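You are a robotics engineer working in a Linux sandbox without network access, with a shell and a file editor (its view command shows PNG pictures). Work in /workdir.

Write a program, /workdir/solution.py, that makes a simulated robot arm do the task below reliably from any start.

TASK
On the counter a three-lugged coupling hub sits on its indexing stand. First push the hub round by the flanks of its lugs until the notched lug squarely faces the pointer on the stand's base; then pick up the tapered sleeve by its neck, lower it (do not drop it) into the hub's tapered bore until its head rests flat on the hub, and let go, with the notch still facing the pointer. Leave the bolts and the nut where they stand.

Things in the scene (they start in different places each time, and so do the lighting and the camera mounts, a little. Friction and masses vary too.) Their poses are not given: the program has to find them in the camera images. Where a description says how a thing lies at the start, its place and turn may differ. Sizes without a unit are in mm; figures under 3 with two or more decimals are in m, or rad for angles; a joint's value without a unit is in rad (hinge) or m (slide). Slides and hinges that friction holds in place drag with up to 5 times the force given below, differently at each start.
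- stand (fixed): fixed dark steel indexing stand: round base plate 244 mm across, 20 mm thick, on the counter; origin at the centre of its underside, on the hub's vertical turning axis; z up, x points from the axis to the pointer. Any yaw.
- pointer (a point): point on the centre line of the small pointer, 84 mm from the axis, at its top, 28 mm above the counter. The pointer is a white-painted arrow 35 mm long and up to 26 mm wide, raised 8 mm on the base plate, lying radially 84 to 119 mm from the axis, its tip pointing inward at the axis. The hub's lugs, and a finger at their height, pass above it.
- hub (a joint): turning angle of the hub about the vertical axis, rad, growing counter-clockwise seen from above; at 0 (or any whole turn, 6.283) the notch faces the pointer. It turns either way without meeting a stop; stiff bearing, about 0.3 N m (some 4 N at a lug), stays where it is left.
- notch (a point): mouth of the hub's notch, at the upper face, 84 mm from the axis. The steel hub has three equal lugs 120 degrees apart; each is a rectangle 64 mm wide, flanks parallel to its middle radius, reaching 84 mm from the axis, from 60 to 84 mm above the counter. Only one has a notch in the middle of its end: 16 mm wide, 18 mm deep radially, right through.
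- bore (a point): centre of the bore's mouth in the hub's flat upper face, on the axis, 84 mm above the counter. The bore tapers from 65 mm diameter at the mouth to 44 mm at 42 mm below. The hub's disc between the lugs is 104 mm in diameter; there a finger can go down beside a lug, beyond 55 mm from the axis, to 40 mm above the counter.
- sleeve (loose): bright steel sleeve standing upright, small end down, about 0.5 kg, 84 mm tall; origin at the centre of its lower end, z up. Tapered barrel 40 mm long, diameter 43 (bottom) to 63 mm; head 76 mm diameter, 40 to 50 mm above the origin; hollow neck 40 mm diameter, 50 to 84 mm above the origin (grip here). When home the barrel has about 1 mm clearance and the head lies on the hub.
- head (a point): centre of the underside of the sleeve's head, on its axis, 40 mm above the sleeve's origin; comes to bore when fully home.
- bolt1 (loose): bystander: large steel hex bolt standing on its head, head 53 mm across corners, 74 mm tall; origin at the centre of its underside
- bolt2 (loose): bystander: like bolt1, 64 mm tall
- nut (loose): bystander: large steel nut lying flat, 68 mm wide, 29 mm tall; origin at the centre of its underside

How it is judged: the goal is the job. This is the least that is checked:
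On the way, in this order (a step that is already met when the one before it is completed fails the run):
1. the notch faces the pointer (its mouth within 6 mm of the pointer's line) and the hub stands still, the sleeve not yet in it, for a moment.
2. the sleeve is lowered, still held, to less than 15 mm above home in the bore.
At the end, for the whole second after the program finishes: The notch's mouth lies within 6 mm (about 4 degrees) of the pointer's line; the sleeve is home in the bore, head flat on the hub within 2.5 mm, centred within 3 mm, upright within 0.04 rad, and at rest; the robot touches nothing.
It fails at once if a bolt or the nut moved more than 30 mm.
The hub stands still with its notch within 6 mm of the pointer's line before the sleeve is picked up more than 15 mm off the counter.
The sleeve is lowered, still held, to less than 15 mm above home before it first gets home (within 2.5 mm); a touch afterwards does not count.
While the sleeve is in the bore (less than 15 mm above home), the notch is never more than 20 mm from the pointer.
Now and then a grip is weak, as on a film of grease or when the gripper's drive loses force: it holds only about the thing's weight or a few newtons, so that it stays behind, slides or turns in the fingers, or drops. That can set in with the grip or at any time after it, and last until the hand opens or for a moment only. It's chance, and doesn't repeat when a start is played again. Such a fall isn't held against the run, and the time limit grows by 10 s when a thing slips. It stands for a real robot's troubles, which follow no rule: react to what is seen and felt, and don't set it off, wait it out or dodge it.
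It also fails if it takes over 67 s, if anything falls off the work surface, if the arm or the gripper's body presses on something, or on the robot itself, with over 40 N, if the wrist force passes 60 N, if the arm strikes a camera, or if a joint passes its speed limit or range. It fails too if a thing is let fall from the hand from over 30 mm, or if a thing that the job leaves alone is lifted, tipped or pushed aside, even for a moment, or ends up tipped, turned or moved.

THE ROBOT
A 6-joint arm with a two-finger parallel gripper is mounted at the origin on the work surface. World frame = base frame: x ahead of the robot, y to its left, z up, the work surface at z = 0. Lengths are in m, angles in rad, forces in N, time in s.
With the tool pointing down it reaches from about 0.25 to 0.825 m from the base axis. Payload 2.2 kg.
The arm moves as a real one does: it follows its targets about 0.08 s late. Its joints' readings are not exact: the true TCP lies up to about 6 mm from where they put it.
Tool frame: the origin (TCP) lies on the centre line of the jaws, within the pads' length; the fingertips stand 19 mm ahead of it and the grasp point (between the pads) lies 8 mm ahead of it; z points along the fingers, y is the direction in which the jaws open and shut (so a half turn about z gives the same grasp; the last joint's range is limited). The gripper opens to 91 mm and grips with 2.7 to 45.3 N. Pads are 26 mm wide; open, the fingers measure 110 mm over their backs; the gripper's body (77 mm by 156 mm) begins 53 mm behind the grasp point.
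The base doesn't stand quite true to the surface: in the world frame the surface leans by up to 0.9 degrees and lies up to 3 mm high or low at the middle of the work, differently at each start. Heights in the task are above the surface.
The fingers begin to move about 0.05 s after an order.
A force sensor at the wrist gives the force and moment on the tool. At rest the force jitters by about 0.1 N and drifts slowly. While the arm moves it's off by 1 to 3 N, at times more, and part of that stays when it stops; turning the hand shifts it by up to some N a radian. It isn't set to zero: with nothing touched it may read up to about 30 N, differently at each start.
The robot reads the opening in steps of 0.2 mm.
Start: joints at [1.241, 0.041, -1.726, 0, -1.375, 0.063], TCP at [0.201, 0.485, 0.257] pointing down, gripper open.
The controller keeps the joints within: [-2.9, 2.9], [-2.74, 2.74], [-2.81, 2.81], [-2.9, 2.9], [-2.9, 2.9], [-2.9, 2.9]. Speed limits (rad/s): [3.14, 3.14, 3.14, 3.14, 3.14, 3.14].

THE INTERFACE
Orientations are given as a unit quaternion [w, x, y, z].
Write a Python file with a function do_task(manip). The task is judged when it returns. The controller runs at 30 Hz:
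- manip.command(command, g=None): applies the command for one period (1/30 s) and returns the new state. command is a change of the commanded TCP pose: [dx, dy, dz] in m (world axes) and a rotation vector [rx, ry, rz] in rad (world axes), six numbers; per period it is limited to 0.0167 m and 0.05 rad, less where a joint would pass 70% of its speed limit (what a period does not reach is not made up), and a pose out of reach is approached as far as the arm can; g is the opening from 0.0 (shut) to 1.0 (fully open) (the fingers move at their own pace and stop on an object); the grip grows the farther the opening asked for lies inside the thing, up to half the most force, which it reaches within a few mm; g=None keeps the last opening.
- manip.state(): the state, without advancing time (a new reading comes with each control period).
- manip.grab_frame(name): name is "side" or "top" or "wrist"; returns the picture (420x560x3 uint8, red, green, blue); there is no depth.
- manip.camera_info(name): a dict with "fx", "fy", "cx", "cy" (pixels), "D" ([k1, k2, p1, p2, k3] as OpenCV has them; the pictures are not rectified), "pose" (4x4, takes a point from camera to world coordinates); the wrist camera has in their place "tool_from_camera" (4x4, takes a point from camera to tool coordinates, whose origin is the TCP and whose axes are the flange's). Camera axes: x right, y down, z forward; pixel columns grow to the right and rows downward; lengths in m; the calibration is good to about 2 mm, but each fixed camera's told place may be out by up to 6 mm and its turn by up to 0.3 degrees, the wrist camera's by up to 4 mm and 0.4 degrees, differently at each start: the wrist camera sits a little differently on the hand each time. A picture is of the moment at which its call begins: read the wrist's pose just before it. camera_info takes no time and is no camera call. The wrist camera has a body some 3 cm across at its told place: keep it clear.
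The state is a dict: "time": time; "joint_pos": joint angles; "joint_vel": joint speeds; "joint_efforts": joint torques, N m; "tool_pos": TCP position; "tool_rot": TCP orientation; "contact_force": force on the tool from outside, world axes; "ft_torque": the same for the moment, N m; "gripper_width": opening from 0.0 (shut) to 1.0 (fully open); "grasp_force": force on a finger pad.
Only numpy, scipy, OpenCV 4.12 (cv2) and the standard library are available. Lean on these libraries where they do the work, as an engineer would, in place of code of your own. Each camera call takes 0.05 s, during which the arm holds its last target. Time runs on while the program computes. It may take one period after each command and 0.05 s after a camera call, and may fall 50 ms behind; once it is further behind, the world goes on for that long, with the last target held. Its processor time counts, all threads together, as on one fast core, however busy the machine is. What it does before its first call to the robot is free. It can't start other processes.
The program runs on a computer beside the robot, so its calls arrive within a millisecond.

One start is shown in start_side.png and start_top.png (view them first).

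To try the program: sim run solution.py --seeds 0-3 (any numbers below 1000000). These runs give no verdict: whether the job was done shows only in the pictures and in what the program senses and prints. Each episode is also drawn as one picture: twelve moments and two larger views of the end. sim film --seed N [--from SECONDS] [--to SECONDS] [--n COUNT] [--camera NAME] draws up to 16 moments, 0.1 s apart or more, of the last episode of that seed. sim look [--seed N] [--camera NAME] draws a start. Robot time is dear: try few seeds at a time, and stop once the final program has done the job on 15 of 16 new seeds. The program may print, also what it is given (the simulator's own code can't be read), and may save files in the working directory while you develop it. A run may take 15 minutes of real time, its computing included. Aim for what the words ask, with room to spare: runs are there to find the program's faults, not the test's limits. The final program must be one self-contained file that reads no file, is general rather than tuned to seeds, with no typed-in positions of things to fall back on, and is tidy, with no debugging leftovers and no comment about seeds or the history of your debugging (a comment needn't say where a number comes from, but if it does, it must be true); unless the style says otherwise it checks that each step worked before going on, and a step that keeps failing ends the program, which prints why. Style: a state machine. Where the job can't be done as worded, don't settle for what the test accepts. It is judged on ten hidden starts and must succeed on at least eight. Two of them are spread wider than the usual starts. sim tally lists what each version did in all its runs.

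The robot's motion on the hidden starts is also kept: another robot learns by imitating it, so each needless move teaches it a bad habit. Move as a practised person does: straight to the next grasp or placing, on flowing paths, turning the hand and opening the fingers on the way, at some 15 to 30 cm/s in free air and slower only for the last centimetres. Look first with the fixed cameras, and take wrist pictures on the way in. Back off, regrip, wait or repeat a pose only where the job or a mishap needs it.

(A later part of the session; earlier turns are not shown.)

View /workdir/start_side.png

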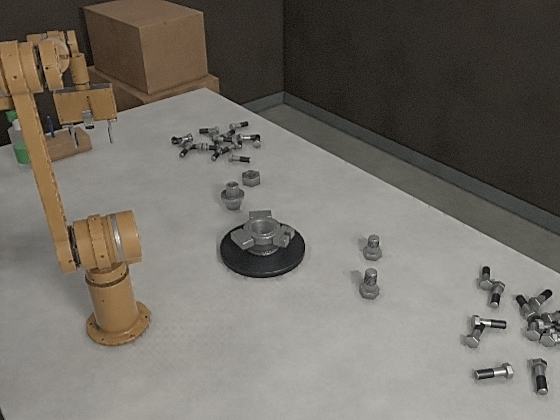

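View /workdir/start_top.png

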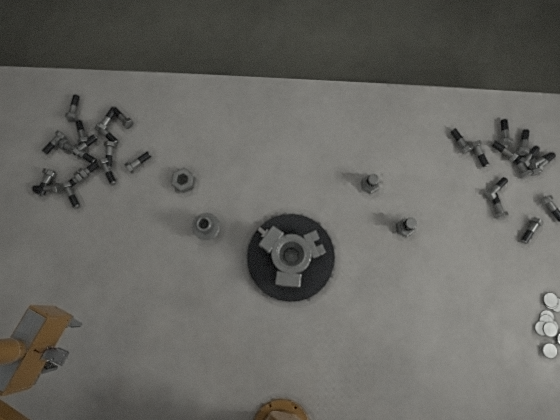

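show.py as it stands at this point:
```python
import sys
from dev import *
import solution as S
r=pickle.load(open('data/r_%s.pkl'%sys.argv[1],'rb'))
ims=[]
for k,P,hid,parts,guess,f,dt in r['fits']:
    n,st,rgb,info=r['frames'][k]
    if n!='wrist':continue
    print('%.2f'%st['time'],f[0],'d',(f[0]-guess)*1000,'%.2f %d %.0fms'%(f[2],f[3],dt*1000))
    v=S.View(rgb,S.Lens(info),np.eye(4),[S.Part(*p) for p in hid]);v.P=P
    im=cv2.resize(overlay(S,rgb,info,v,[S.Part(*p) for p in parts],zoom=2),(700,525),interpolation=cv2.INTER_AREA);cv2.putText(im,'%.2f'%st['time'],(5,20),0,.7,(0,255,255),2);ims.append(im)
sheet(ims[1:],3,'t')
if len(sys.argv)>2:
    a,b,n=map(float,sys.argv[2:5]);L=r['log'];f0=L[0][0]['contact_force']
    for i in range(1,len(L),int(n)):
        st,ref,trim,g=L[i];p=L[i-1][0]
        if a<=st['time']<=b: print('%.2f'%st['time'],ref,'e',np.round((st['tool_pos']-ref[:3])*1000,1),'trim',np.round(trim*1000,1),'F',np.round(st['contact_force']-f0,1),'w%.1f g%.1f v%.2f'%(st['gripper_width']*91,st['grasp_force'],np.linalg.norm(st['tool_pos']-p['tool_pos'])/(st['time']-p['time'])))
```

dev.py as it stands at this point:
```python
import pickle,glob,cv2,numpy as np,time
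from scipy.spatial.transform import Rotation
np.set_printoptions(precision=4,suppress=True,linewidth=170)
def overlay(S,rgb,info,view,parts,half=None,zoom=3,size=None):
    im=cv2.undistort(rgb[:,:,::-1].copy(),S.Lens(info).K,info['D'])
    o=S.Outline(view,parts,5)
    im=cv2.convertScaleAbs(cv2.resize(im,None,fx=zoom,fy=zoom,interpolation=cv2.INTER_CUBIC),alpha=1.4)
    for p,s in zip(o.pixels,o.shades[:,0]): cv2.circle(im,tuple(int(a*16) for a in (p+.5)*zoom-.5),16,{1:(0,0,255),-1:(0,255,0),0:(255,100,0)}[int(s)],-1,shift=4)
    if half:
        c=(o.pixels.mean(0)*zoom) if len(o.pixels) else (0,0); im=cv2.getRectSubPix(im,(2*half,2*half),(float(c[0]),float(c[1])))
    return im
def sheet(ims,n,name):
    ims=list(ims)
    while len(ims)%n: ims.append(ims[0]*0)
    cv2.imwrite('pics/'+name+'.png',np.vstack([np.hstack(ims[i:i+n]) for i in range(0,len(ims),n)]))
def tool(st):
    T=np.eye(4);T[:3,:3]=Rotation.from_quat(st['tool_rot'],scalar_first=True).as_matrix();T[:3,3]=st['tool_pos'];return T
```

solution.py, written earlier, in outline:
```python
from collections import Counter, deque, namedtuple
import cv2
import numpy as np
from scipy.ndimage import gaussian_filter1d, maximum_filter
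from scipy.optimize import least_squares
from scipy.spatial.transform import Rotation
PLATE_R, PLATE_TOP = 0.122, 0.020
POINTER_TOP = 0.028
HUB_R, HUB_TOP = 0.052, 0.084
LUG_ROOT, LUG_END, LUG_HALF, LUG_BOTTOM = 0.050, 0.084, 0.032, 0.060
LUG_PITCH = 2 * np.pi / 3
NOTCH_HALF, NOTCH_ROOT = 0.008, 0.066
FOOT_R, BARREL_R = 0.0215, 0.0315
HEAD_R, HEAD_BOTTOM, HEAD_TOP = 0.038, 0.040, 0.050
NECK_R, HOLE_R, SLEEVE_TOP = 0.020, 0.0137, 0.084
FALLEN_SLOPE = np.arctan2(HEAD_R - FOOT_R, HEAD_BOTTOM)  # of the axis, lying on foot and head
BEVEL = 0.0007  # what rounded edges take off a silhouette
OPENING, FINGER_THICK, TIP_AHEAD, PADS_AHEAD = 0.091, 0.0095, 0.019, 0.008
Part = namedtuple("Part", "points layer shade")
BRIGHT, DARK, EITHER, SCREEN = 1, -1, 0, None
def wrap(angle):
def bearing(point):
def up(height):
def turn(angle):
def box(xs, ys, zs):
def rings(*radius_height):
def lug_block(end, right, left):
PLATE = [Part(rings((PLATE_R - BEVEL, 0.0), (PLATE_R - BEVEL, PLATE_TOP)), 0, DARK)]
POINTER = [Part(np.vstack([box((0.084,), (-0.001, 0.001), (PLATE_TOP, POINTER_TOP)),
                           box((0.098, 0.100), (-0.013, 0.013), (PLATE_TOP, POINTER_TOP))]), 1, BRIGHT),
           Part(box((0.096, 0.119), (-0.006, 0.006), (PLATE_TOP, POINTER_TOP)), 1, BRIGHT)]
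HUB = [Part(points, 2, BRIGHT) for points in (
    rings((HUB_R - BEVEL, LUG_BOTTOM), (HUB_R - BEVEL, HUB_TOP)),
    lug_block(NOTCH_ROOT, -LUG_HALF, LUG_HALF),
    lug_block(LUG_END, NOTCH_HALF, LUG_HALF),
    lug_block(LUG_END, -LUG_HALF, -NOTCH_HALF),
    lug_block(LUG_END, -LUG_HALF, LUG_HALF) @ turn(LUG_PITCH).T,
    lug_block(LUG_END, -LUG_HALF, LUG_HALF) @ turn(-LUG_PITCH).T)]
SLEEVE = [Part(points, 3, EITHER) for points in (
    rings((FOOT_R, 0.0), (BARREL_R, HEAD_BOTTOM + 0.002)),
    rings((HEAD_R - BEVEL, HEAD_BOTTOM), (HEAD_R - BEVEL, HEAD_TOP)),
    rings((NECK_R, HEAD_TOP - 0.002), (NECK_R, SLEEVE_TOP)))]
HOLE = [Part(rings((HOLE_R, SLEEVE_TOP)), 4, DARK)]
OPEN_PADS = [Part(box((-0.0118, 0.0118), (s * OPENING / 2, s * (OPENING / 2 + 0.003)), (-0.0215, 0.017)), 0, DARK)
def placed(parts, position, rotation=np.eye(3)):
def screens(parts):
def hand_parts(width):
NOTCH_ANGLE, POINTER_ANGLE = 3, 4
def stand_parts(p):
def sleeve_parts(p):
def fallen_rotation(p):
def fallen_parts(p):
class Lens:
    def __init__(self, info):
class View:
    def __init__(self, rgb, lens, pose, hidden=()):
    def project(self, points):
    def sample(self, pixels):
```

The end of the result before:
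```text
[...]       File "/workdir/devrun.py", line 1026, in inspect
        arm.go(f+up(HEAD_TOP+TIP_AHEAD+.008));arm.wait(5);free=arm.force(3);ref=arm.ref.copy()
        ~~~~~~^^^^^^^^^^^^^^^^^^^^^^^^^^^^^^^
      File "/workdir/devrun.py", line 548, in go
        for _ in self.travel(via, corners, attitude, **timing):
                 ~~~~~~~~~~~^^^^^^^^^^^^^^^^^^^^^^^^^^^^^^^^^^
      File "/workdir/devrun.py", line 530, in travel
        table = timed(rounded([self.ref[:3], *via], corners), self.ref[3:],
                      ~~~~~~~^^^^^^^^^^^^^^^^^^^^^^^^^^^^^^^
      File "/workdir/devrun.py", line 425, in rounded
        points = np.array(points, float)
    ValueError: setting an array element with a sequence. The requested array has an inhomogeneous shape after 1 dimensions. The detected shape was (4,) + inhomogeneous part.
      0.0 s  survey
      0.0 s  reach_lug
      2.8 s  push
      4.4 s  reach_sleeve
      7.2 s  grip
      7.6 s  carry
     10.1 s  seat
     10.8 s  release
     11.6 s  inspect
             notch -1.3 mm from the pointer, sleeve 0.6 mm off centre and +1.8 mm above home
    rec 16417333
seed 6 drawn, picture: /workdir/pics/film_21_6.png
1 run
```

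```bash
cd /workdir; cat > drop.sh <<'E'
# seed delay
cat > drop_$1.py <<F
_n=[0]
def _tamper(g):
    if _n[0] or (_rec['log'] and _rec['log'][-1][0]['grasp_force']>20 and _job.arm.width>.03): _n[0]+=1
    if $2<_n[0]<=$2+4: return .45
    return g
F
cat solution.py hook.py drop_$1.py > devdrop_$1.py; sim run devdrop_$1.py --seeds $1; rm drop_$1.py devdrop_$1.py
E
sh drop.sh 7 3; sh drop.sh 8 30
```

```text
seed 7: ran (14.52 s)
  peaks (forces smoothed over 0.04 s; joint_speed as a share of its limit): {'wrist_N': 16.37, 'joint_speed': 0.47}
  printed:
      0.0 s  survey
      0.0 s  reach_lug
      3.4 s  push
      6.0 s  leave_lug
      7.1 s  reach_sleeve
      9.1 s  grip
      9.5 s  carry
     11.6 s  seat
     12.2 s  release
     13.1 s  inspect
             notch -1.6 mm from the pointer, sleeve 1.4 mm off centre and +0.5 mm above home
    done: the notch faces the pointer and the sleeve is home
    rec 16461090
seed 7 drawn, picture: /workdir/pics/film_22_7.png
1 run
seed 8: ran (41.87 s, 1.6 s of it while the program computed)
  peaks (forces smoothed over 0.04 s; joint_speed as a share of its limit): {'wrist_N': 24.01, 'joint_speed': 0.5}
  printed:
      0.0 s  survey
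      0.0 s  reach_lug
      2.7 s  push
      4.7 s  reach_sleeve
      7.6 s  grip
      8.0 s  carry
      9.2 s  recover
      9.2 s  search
     12.5 s  reach_fallen
     15.8 s  search
     19.3 s  reach_fallen
     22.6 s  search
     26.0 s  reach_fallen
     29.4 s  search
     32.8 s  reach_fallen
     36.5 s  stand_up
     36.7 s  search
    stopped: step 'search' was tried 5 times without success
    rec 16571855
seed 8 drawn, picture: /workdir/pics/film_23_8.png
1 run
```

```bash
cd /workdir; python3 show.py 16461090 5.0 6.1 2; cp pics/t.png pics/t2.png;  python3 show.py 16571855
```

View /workdir/pics/t2.png

View /workdir/pics/film_23_8.png

```text
0.10 [ 0.001  -0.0019 -0.0016] d [ 1.029  -1.8781 -1.5971] 0.89 138 25ms
2.45 [ 0.5797  0.0453  0.0014  0.5673  4.5574  0.0066 -0.0115] d [  4.9402  -0.5162   1.7395  15.4245   0.5516   2.1306 -12.0075] 0.77 217 32ms
2.73 [ 0.5787  0.0441  0.0001  0.5706  4.5563  0.008  -0.0162] d [-1.0221 -1.1539 -1.3031  3.3191 -1.0935  1.3742 -4.6882] 0.78 242 28ms
5.12 [ 0.5769  0.0466  0.0012 -1.193  -1.7267  0.0121 -0.0177] d [-1.7721  2.4729  1.0577 34.2966  0.1866  4.0987 -1.5059] 0.39 96 27ms
5.47 [ 0.578   0.0469  0.001  -1.5478 -1.7268  0.0113 -0.0155] d [-0.7003  2.7676  0.8811 23.0588  0.0252  3.3414  0.6633] 0.31 70 27ms
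6.02 [ 0.5781  0.0471  0.0007 -1.7093 -1.7268  0.0102 -0.0163] d [-0.6353  2.9412  0.6107 16.2525  0.0618  2.2595 -0.147 ] 0.31 68 33ms
7.10 [ 0.5776  0.0478  0.0017 -1.7    -1.7168  0.0169 -0.0156] d [-1.1113  3.6326  1.5314 25.5103 10.0411  8.9307  0.6114] 0.70 235 34ms
8.35 [0.5291 0.3639 0.0048] d [1.0074 4.1292 4.7162] 0.75 73 50ms
8.57 [0.5302 0.3634 0.0067] d [ 1.139  -0.552   1.9406] 0.84 130 23ms
11.05 [0.5674 0.1187 0.1034] d [  0.449   -1.4573 -10.3965] 0.38 55 34ms
11.05 [0.5659 0.1203 0.0913] d [ -1.0295   0.1374 -10.5439] 0.70 100 72ms
11.05 [ 0.5782  0.0477  0.0015 -1.696  -1.7154  0.0173 -0.0151] d [ 0.6688 -0.0766 -0.2033  4.0127  1.3886  0.3794  0.4574] 0.72 201 28ms
13.07 [0.5777 0.0481 0.0456] d [-0.5569  0.4415  0.1796] 0.80 114 24ms
13.07 [ 0.5773  0.0468  0.0012 -1.6972 -1.7158  0.0172 -0.0154] d [-0.9669 -0.8646 -0.3023 -1.2176 -0.3506 -0.0425 -0.2253] 0.79 247 32ms
5.05 [ 0.5023  0.0232  0.0791 -0.1922  0.    ] e [ -0.3 -13.5  -1.4] trim [ 0.4 -0.5  0.8 -1.5 -2.2  2.8] F [-10.1 -12.    6.6] w0.5 g6.0 v0.11
5.12 [ 0.5009  0.0299  0.0791 -0.2755  0.    ] e [ -1.4 -13.5  -1.6] trim [ 0.4 -0.5  0.8 -1.5 -2.2  2.8] F [-11.1 -11.3   7.7] w0.5 g6.0 v0.11
5.23 [ 0.4999  0.0362  0.0791 -0.3589  0.    ] e [ -2.6 -10.9  -1.9] trim [ 0.4 -0.5  0.8 -1.5 -2.2  2.8] F [-12.  -11.5   7.4] w0.5 g6.1 v0.06
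5.30 [ 0.4994  0.0425  0.0791 -0.4411  0.    ] e [ -3.1 -12.3  -2.1] trim [ 0.4 -0.5  0.8 -1.5 -2.2  2.8] F [-13.6 -12.3   6.6] w0.5 g6.1 v0.08
5.37 [ 0.4996  0.0479  0.0791 -0.5067  0.    ] e [ -3.9 -11.6  -2.3] trim [ 0.4 -0.5  0.8 -1.5 -2.2  2.8] F [-12.5 -10.2   5.3] w0.5 g5.7 v0.09
5.43 [ 0.5     0.052   0.0791 -0.556   0.    ] e [ -4.7 -10.   -2.2] trim [ 0.4 -0.5  0.8 -1.5 -2.2  2.8] F [-12.8  -8.1   6.3] w0.5 g5.5 v0.08
5.55 [ 0.5005  0.0551  0.0791 -0.593   0.    ] e [-5.3 -6.7 -2.1] trim [ 0.4 -0.5  0.8 -1.5 -2.2  2.8] F [-7.  -8.   5.4] w0.5 g4.1 v0.05
5.62 [ 0.5007  0.0572  0.0791 -0.6208  0.    ] e [-5.6 -7.2 -2.1] trim [ 0.4 -0.5  0.8 -1.5 -2.2  2.8] F [-5.6 -9.   5. ] w0.5 g4.0 v0.02
5.68 [ 0.5011  0.0589  0.0791 -0.6417  0.    ] e [-6.  -7.3 -2.1] trim [ 0.4 -0.5  0.8 -1.5 -2.2  2.8] F [-4.6 -9.4  5.3] w0.5 g3.8 v0.03
5.75 [ 0.5015  0.0604  0.0791 -0.6573  0.    ] e [-6.3 -7.  -2.1] trim [ 0.4 -0.5  0.8 -1.5 -2.2  2.8] F [-7.9 -8.2  8.1] w0.5 g4.3 v0.03
5.82 [ 0.5019  0.0615  0.0791 -0.6691  0.    ] e [-6.5 -6.6 -2.2] trim [ 0.4 -0.5  0.8 -1.5 -2.2  2.8] F [-9.  -8.4  8. ] w0.5 g4.4 v0.02
5.88 [ 0.5022  0.0624  0.0791 -0.678   0.    ] e [-6.5 -6.2 -2.4] trim [ 0.4 -0.5  0.8 -1.5 -2.2  2.8] F [-8.6 -7.6  8. ] w0.5 g4.5 v0.02
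5.95 [ 0.5023  0.0626  0.0791 -0.6797  0.    ] e [-6.5 -5.5 -2.5] trim [ 0.4 -0.5  0.8 -1.5 -2.2  2.8] F [-9.7 -7.7  7.4] w0.5 g4.5 v0.01
6.02 [ 0.5023  0.0626  0.0791 -0.6797  0.    ] e [-6.3 -5.1 -2.6] trim [ 0.4 -0.5  0.8 -1.5 -2.2  2.8] F [-8.9 -7.7  7.8] w0.5 g4.5 v0.00
0.19 [ 0.0002 -0.0022 -0.0014] d [ 0.1854 -2.1559 -1.4131] 0.79 123 20ms
1.84 [ 0.5403  0.0863 -0.001   0.2514  1.8088  0.0004 -0.0006] d [ 5.9269  7.0495 -1.6801  1.1952  4.5131 -1.79   -3.3489] 0.77 146 32ms
2.12 [ 0.5407  0.0864 -0.0013  0.2542  1.812  -0.0008  0.0003] d [ 0.363   0.1022 -0.3709  2.8181  3.2112 -1.2504  0.8431] 0.83 252 25ms
3.94 [ 0.5393  0.0864 -0.0011  1.3512  1.8121 -0.0036 -0.0015] d [-1.3451 -0.0604  0.2833  8.3056  0.0686 -2.8124 -1.7939] 0.61 144 28ms
4.26 [ 0.5391  0.0859 -0.0012  1.6564  1.8121 -0.0047 -0.0031] d [-0.1963 -0.5288 -0.1045 -5.0206  0.0234 -1.1065 -1.5436] 0.62 153 33ms
4.74 [ 0.5391  0.0854 -0.001   1.8088  1.812  -0.0033 -0.0072] d [-0.0776 -0.4053  0.1743 -5.1741 -0.1393  1.4399 -4.1477] 0.65 161 27ms
6.83 [ 0.4669 -0.3518 -0.0006] d [ 5.8909  0.9555 -0.6717] 0.83 76 23ms
7.04 [ 0.4671 -0.3509  0.0005] d [0.1608 0.899  1.1107] 0.72 106 25ms
15.47 [ 0.403  -0.0956  0.0315  4.5665  0.4202] d [  13.4695  -13.7351   -2.1356 -113.9608   26.7735] 0.32 26 45ms
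15.62 [ 0.401  -0.0947  0.0315  4.6164  0.4105] d [ 11.481  -12.8655  -2.1531 -64.139   17.0256] 0.42 34 40ms
15.77 [ 0.4014 -0.0925  0.0315  4.6     0.3983] d [ 11.8437 -10.654   -2.1392 -80.5059   4.8274] 0.36 29 24ms
22.23 [ 0.4026 -0.0959  0.0312  4.6065  0.4251] d [ 13.2698 -14.3806  -2.5419 -79.7893  32.2186] 0.30 25 63ms
22.38 [ 0.4012 -0.0948  0.0321  4.6386  0.404 ] d [ 11.8865 -13.3628  -1.5992 -47.6994  11.1599] 0.38 30 36ms
22.52 [ 0.4009 -0.0925  0.0311  4.6087  0.4054] d [ 11.5159 -11.0711  -2.5936 -77.5417  12.5699] 0.41 33 24ms
28.99 [ 0.4023 -0.0957  0.0308  4.6047  0.4274] d [ 13.1052 -14.1693  -2.8149 -80.1873  34.3277] 0.35 29 32ms
29.14 [ 0.4011 -0.0952  0.0325  4.6393  0.4017] d [ 11.9186 -13.6807  -1.1587 -45.5898   8.6344] 0.39 31 30ms
29.29 [ 0.4011 -0.0934  0.0316  4.5272  0.3906] d [  11.8955  -11.9202   -2.0576 -157.6853   -2.4318] 0.41 34 27ms
35.32 [ 0.397  -0.1023  0.0327  2.1724  0.4052] d [ 0.8021 -1.6252 -0.8607 63.2052 19.0653] 0.35 29 53ms
35.43 [ 0.3944 -0.0986  0.0342  2.0695  0.3639] d [ -1.7821   2.0816   0.5776 -39.7262 -22.2119] 0.45 40 44ms
35.55 [ 0.3937 -0.0979  0.0337  2.0764  0.3642] d [-0.7292  0.6568 -0.5007  6.9291  0.2842] 0.42 40 30ms
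```

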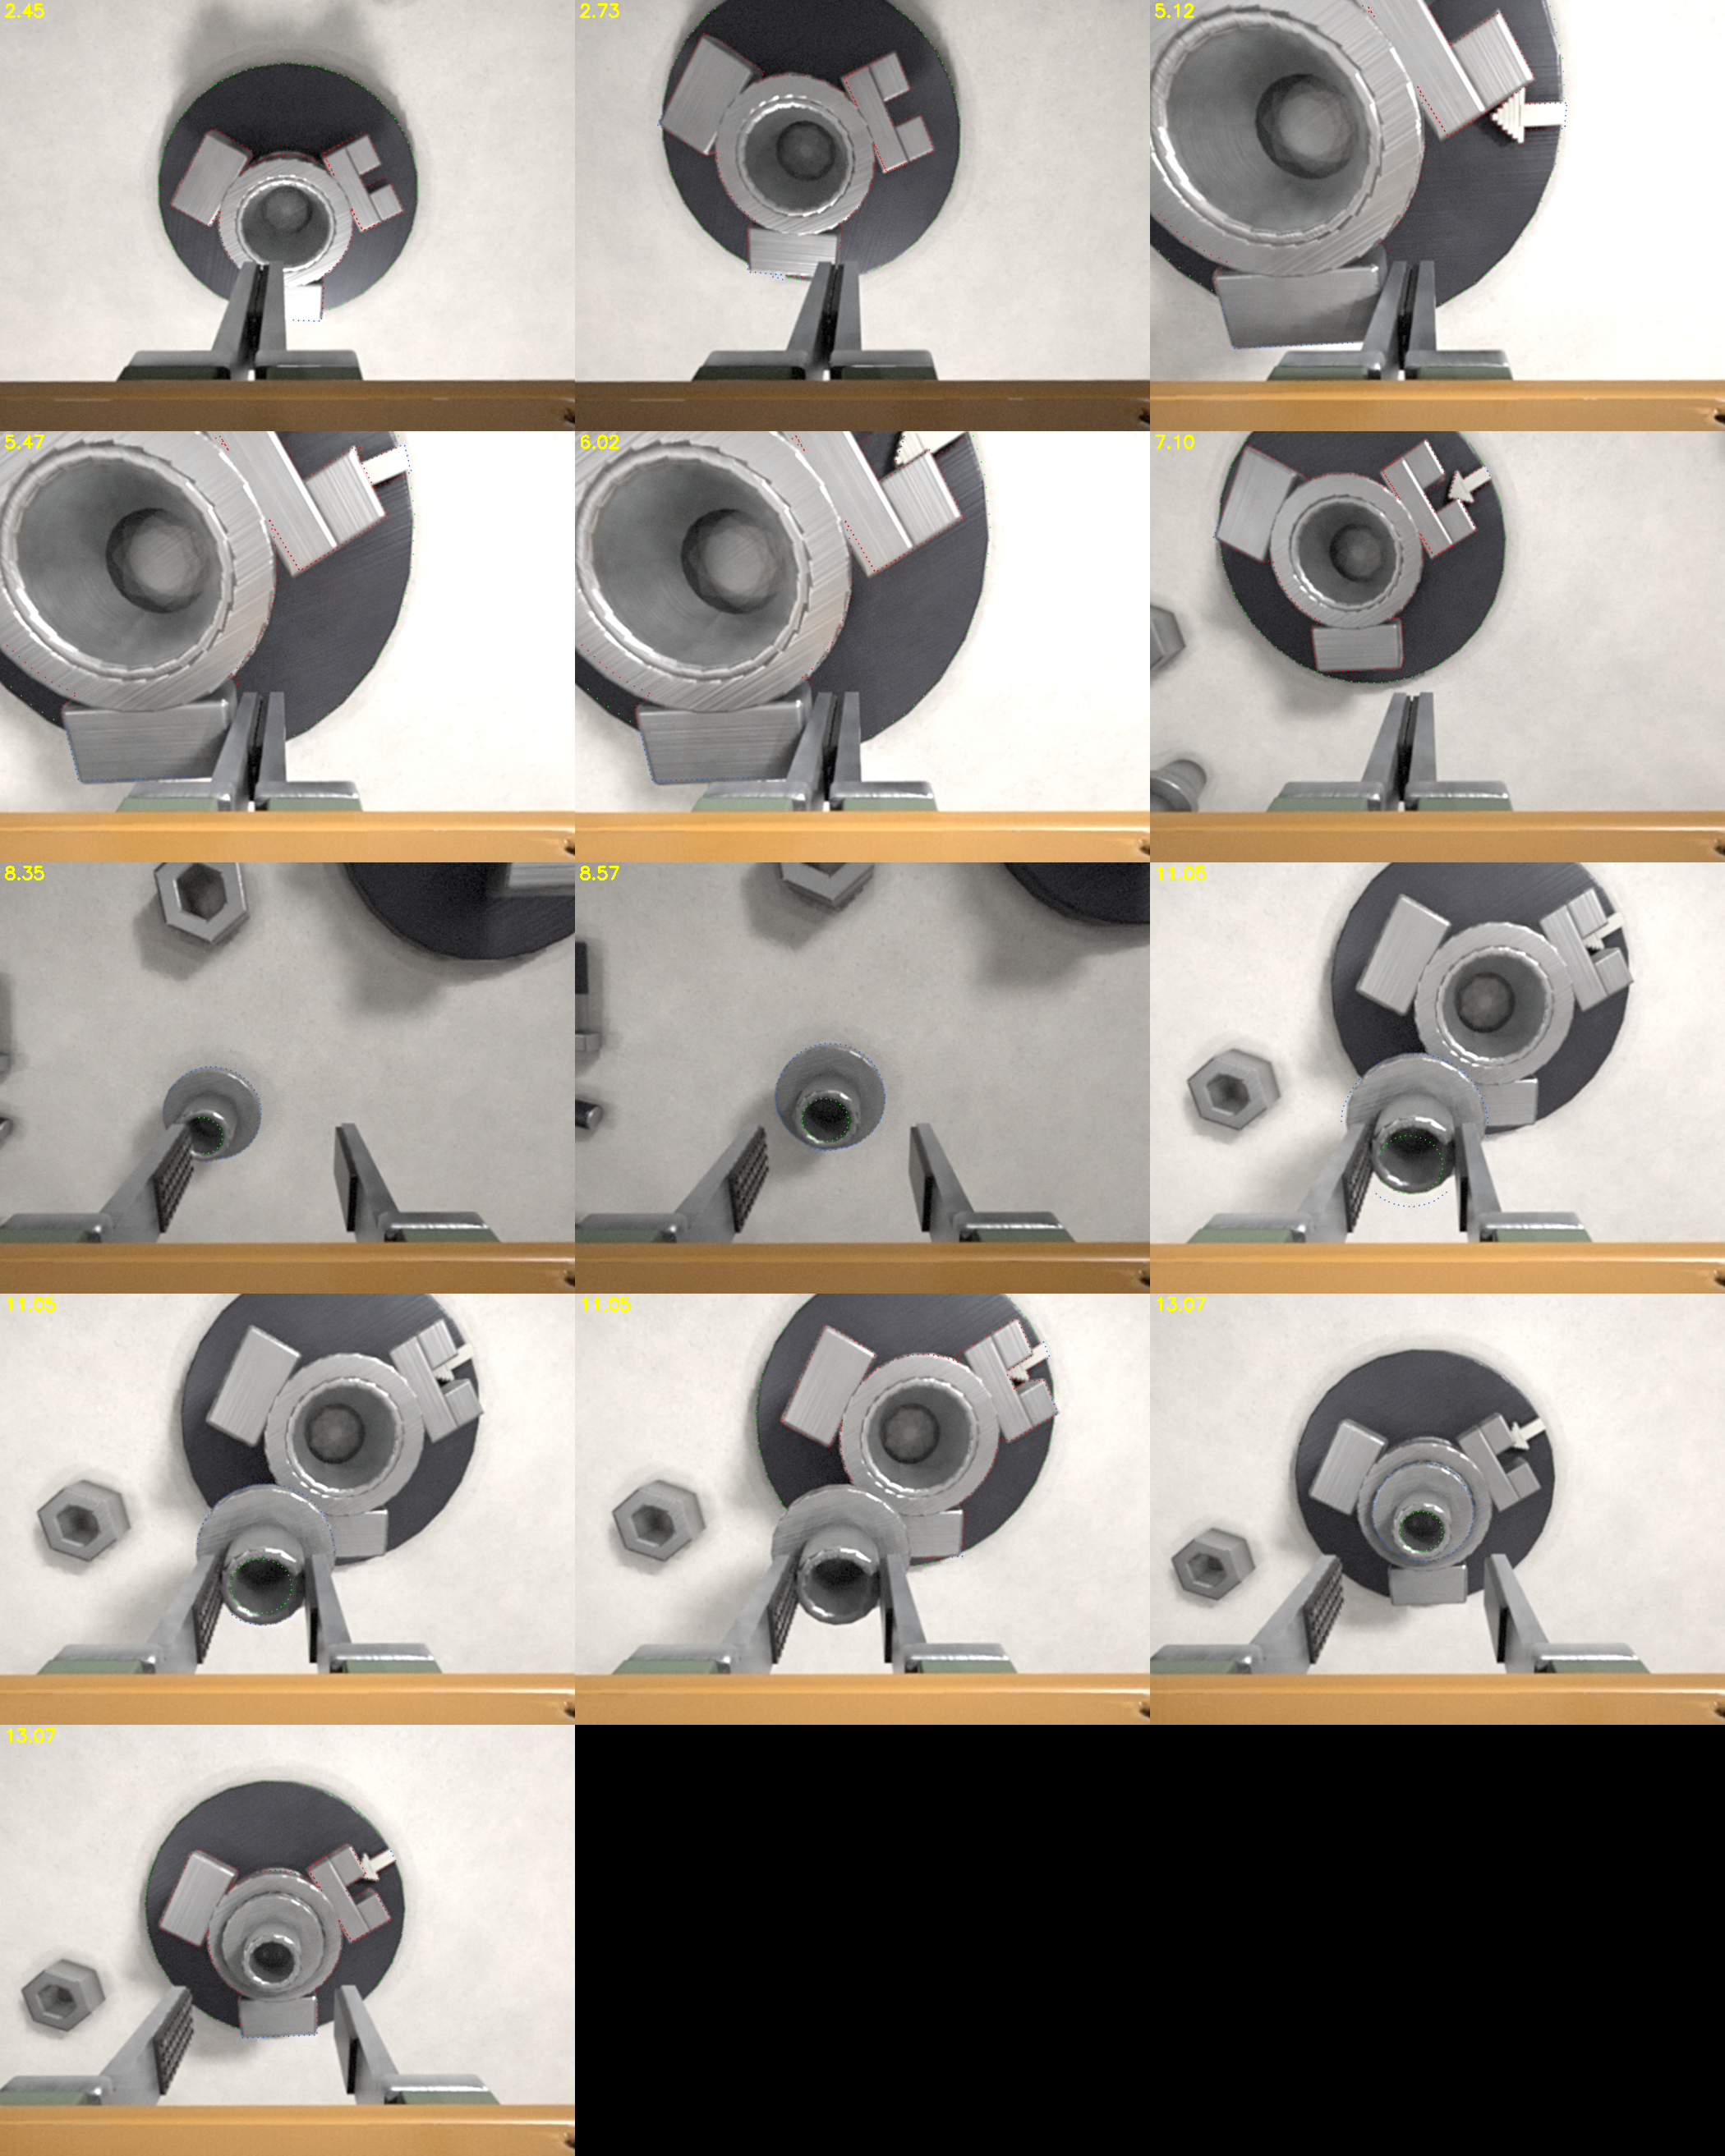

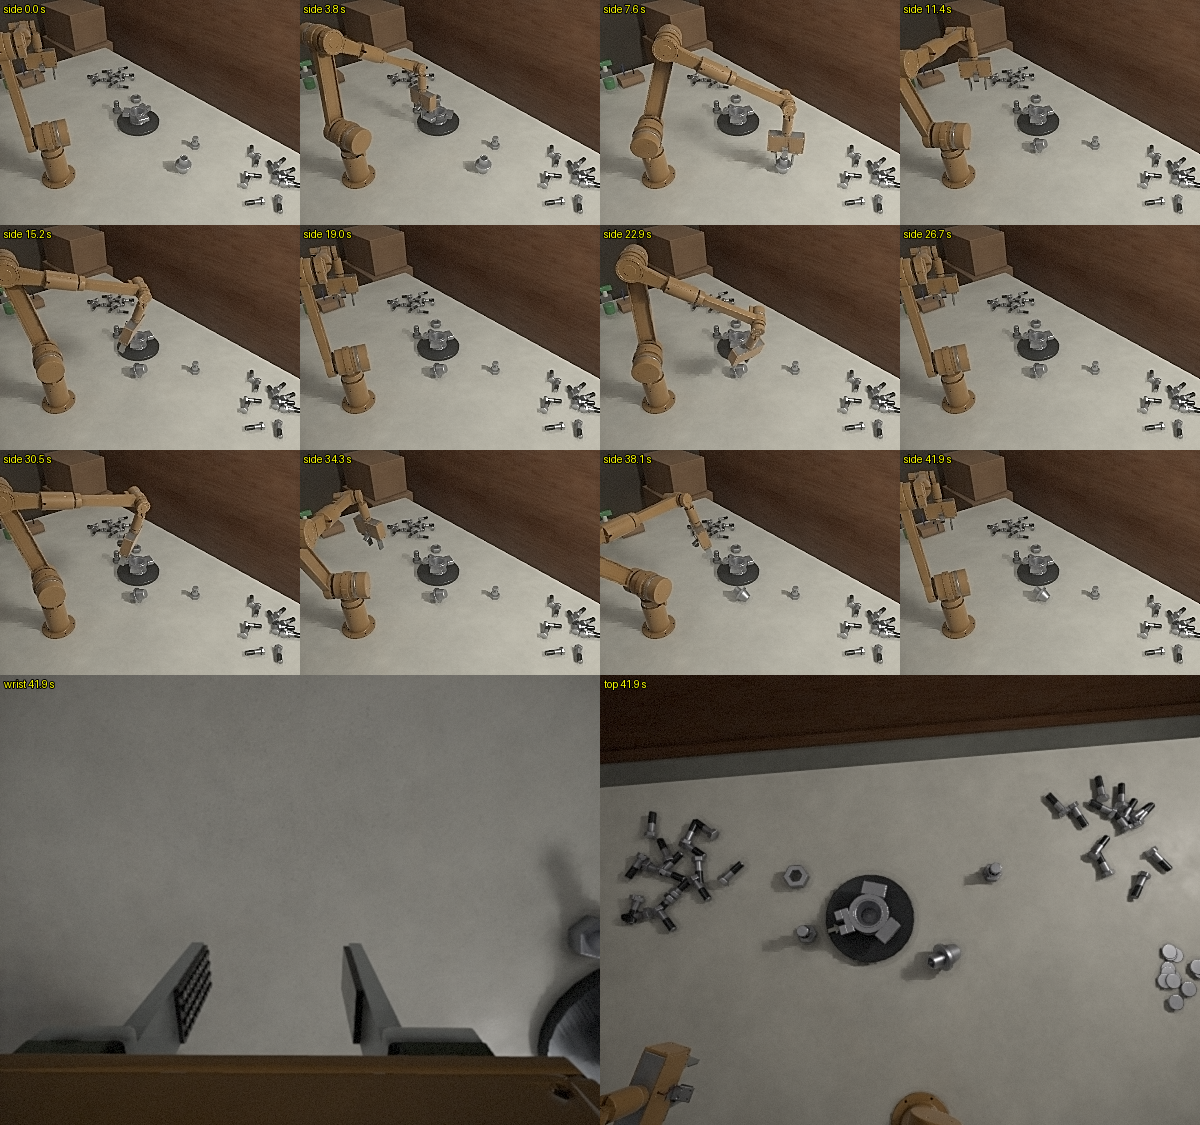

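```bash
cd /workdir; cat > t8.py <<'E'
import sys
from dev import *
import solution as S
r=pickle.load(open('data/r_%s.pkl'%sys.argv[1],'rb'))
F=r['frames'];V=lambda f:S.View(f[2],S.Lens(f[3]),f[3]['pose'])
tops=[i for i,f in enumerate(F) if f[0]=='top'];ims=[]
for i in tops[1:2]+tops[-1:]:
    top,side=V(F[i]),V(F[i+1]);st=S.find_stand(top).p
    t=time.time();sup,p=S.find_fallen(top,side,V(F[tops[0]]),st);print(sup,p,time.time()-t,S.find_upright(top,side,st))
    ims+=[overlay(S,F[i][2],F[i][3],top,S.fallen_parts(p),250,9),overlay(S,F[i+1][2],F[i+1][3],side,S.fallen_parts(p),250,9)]
for i in tops[1:2]+tops[-2:-1]:
  for k in (i+2,i+4):
    if F[k][0]=='wrist': ims.append(cv2.resize(F[k][2][:,70:490,::-1],(500,500)))
sheet(ims,4,'t')
E
python3 t8.py 16571855
```

View /workdir/pics/t.png

```text
0.7022405660377358 [ 0.385  -0.0878  0.0351  4.6805  0.3934] 0.7072432041168213 (np.float64(0.47500000000000003), array([ 0.7249, -0.6529,  0.0001]))
0.48515024458420686 [ 0.3905 -0.0567  0.0351  5.4577  0.3924] 0.7242157459259033 (np.float64(0.4666666666666667), array([ 0.7247, -0.6524,  0.0001]))
```

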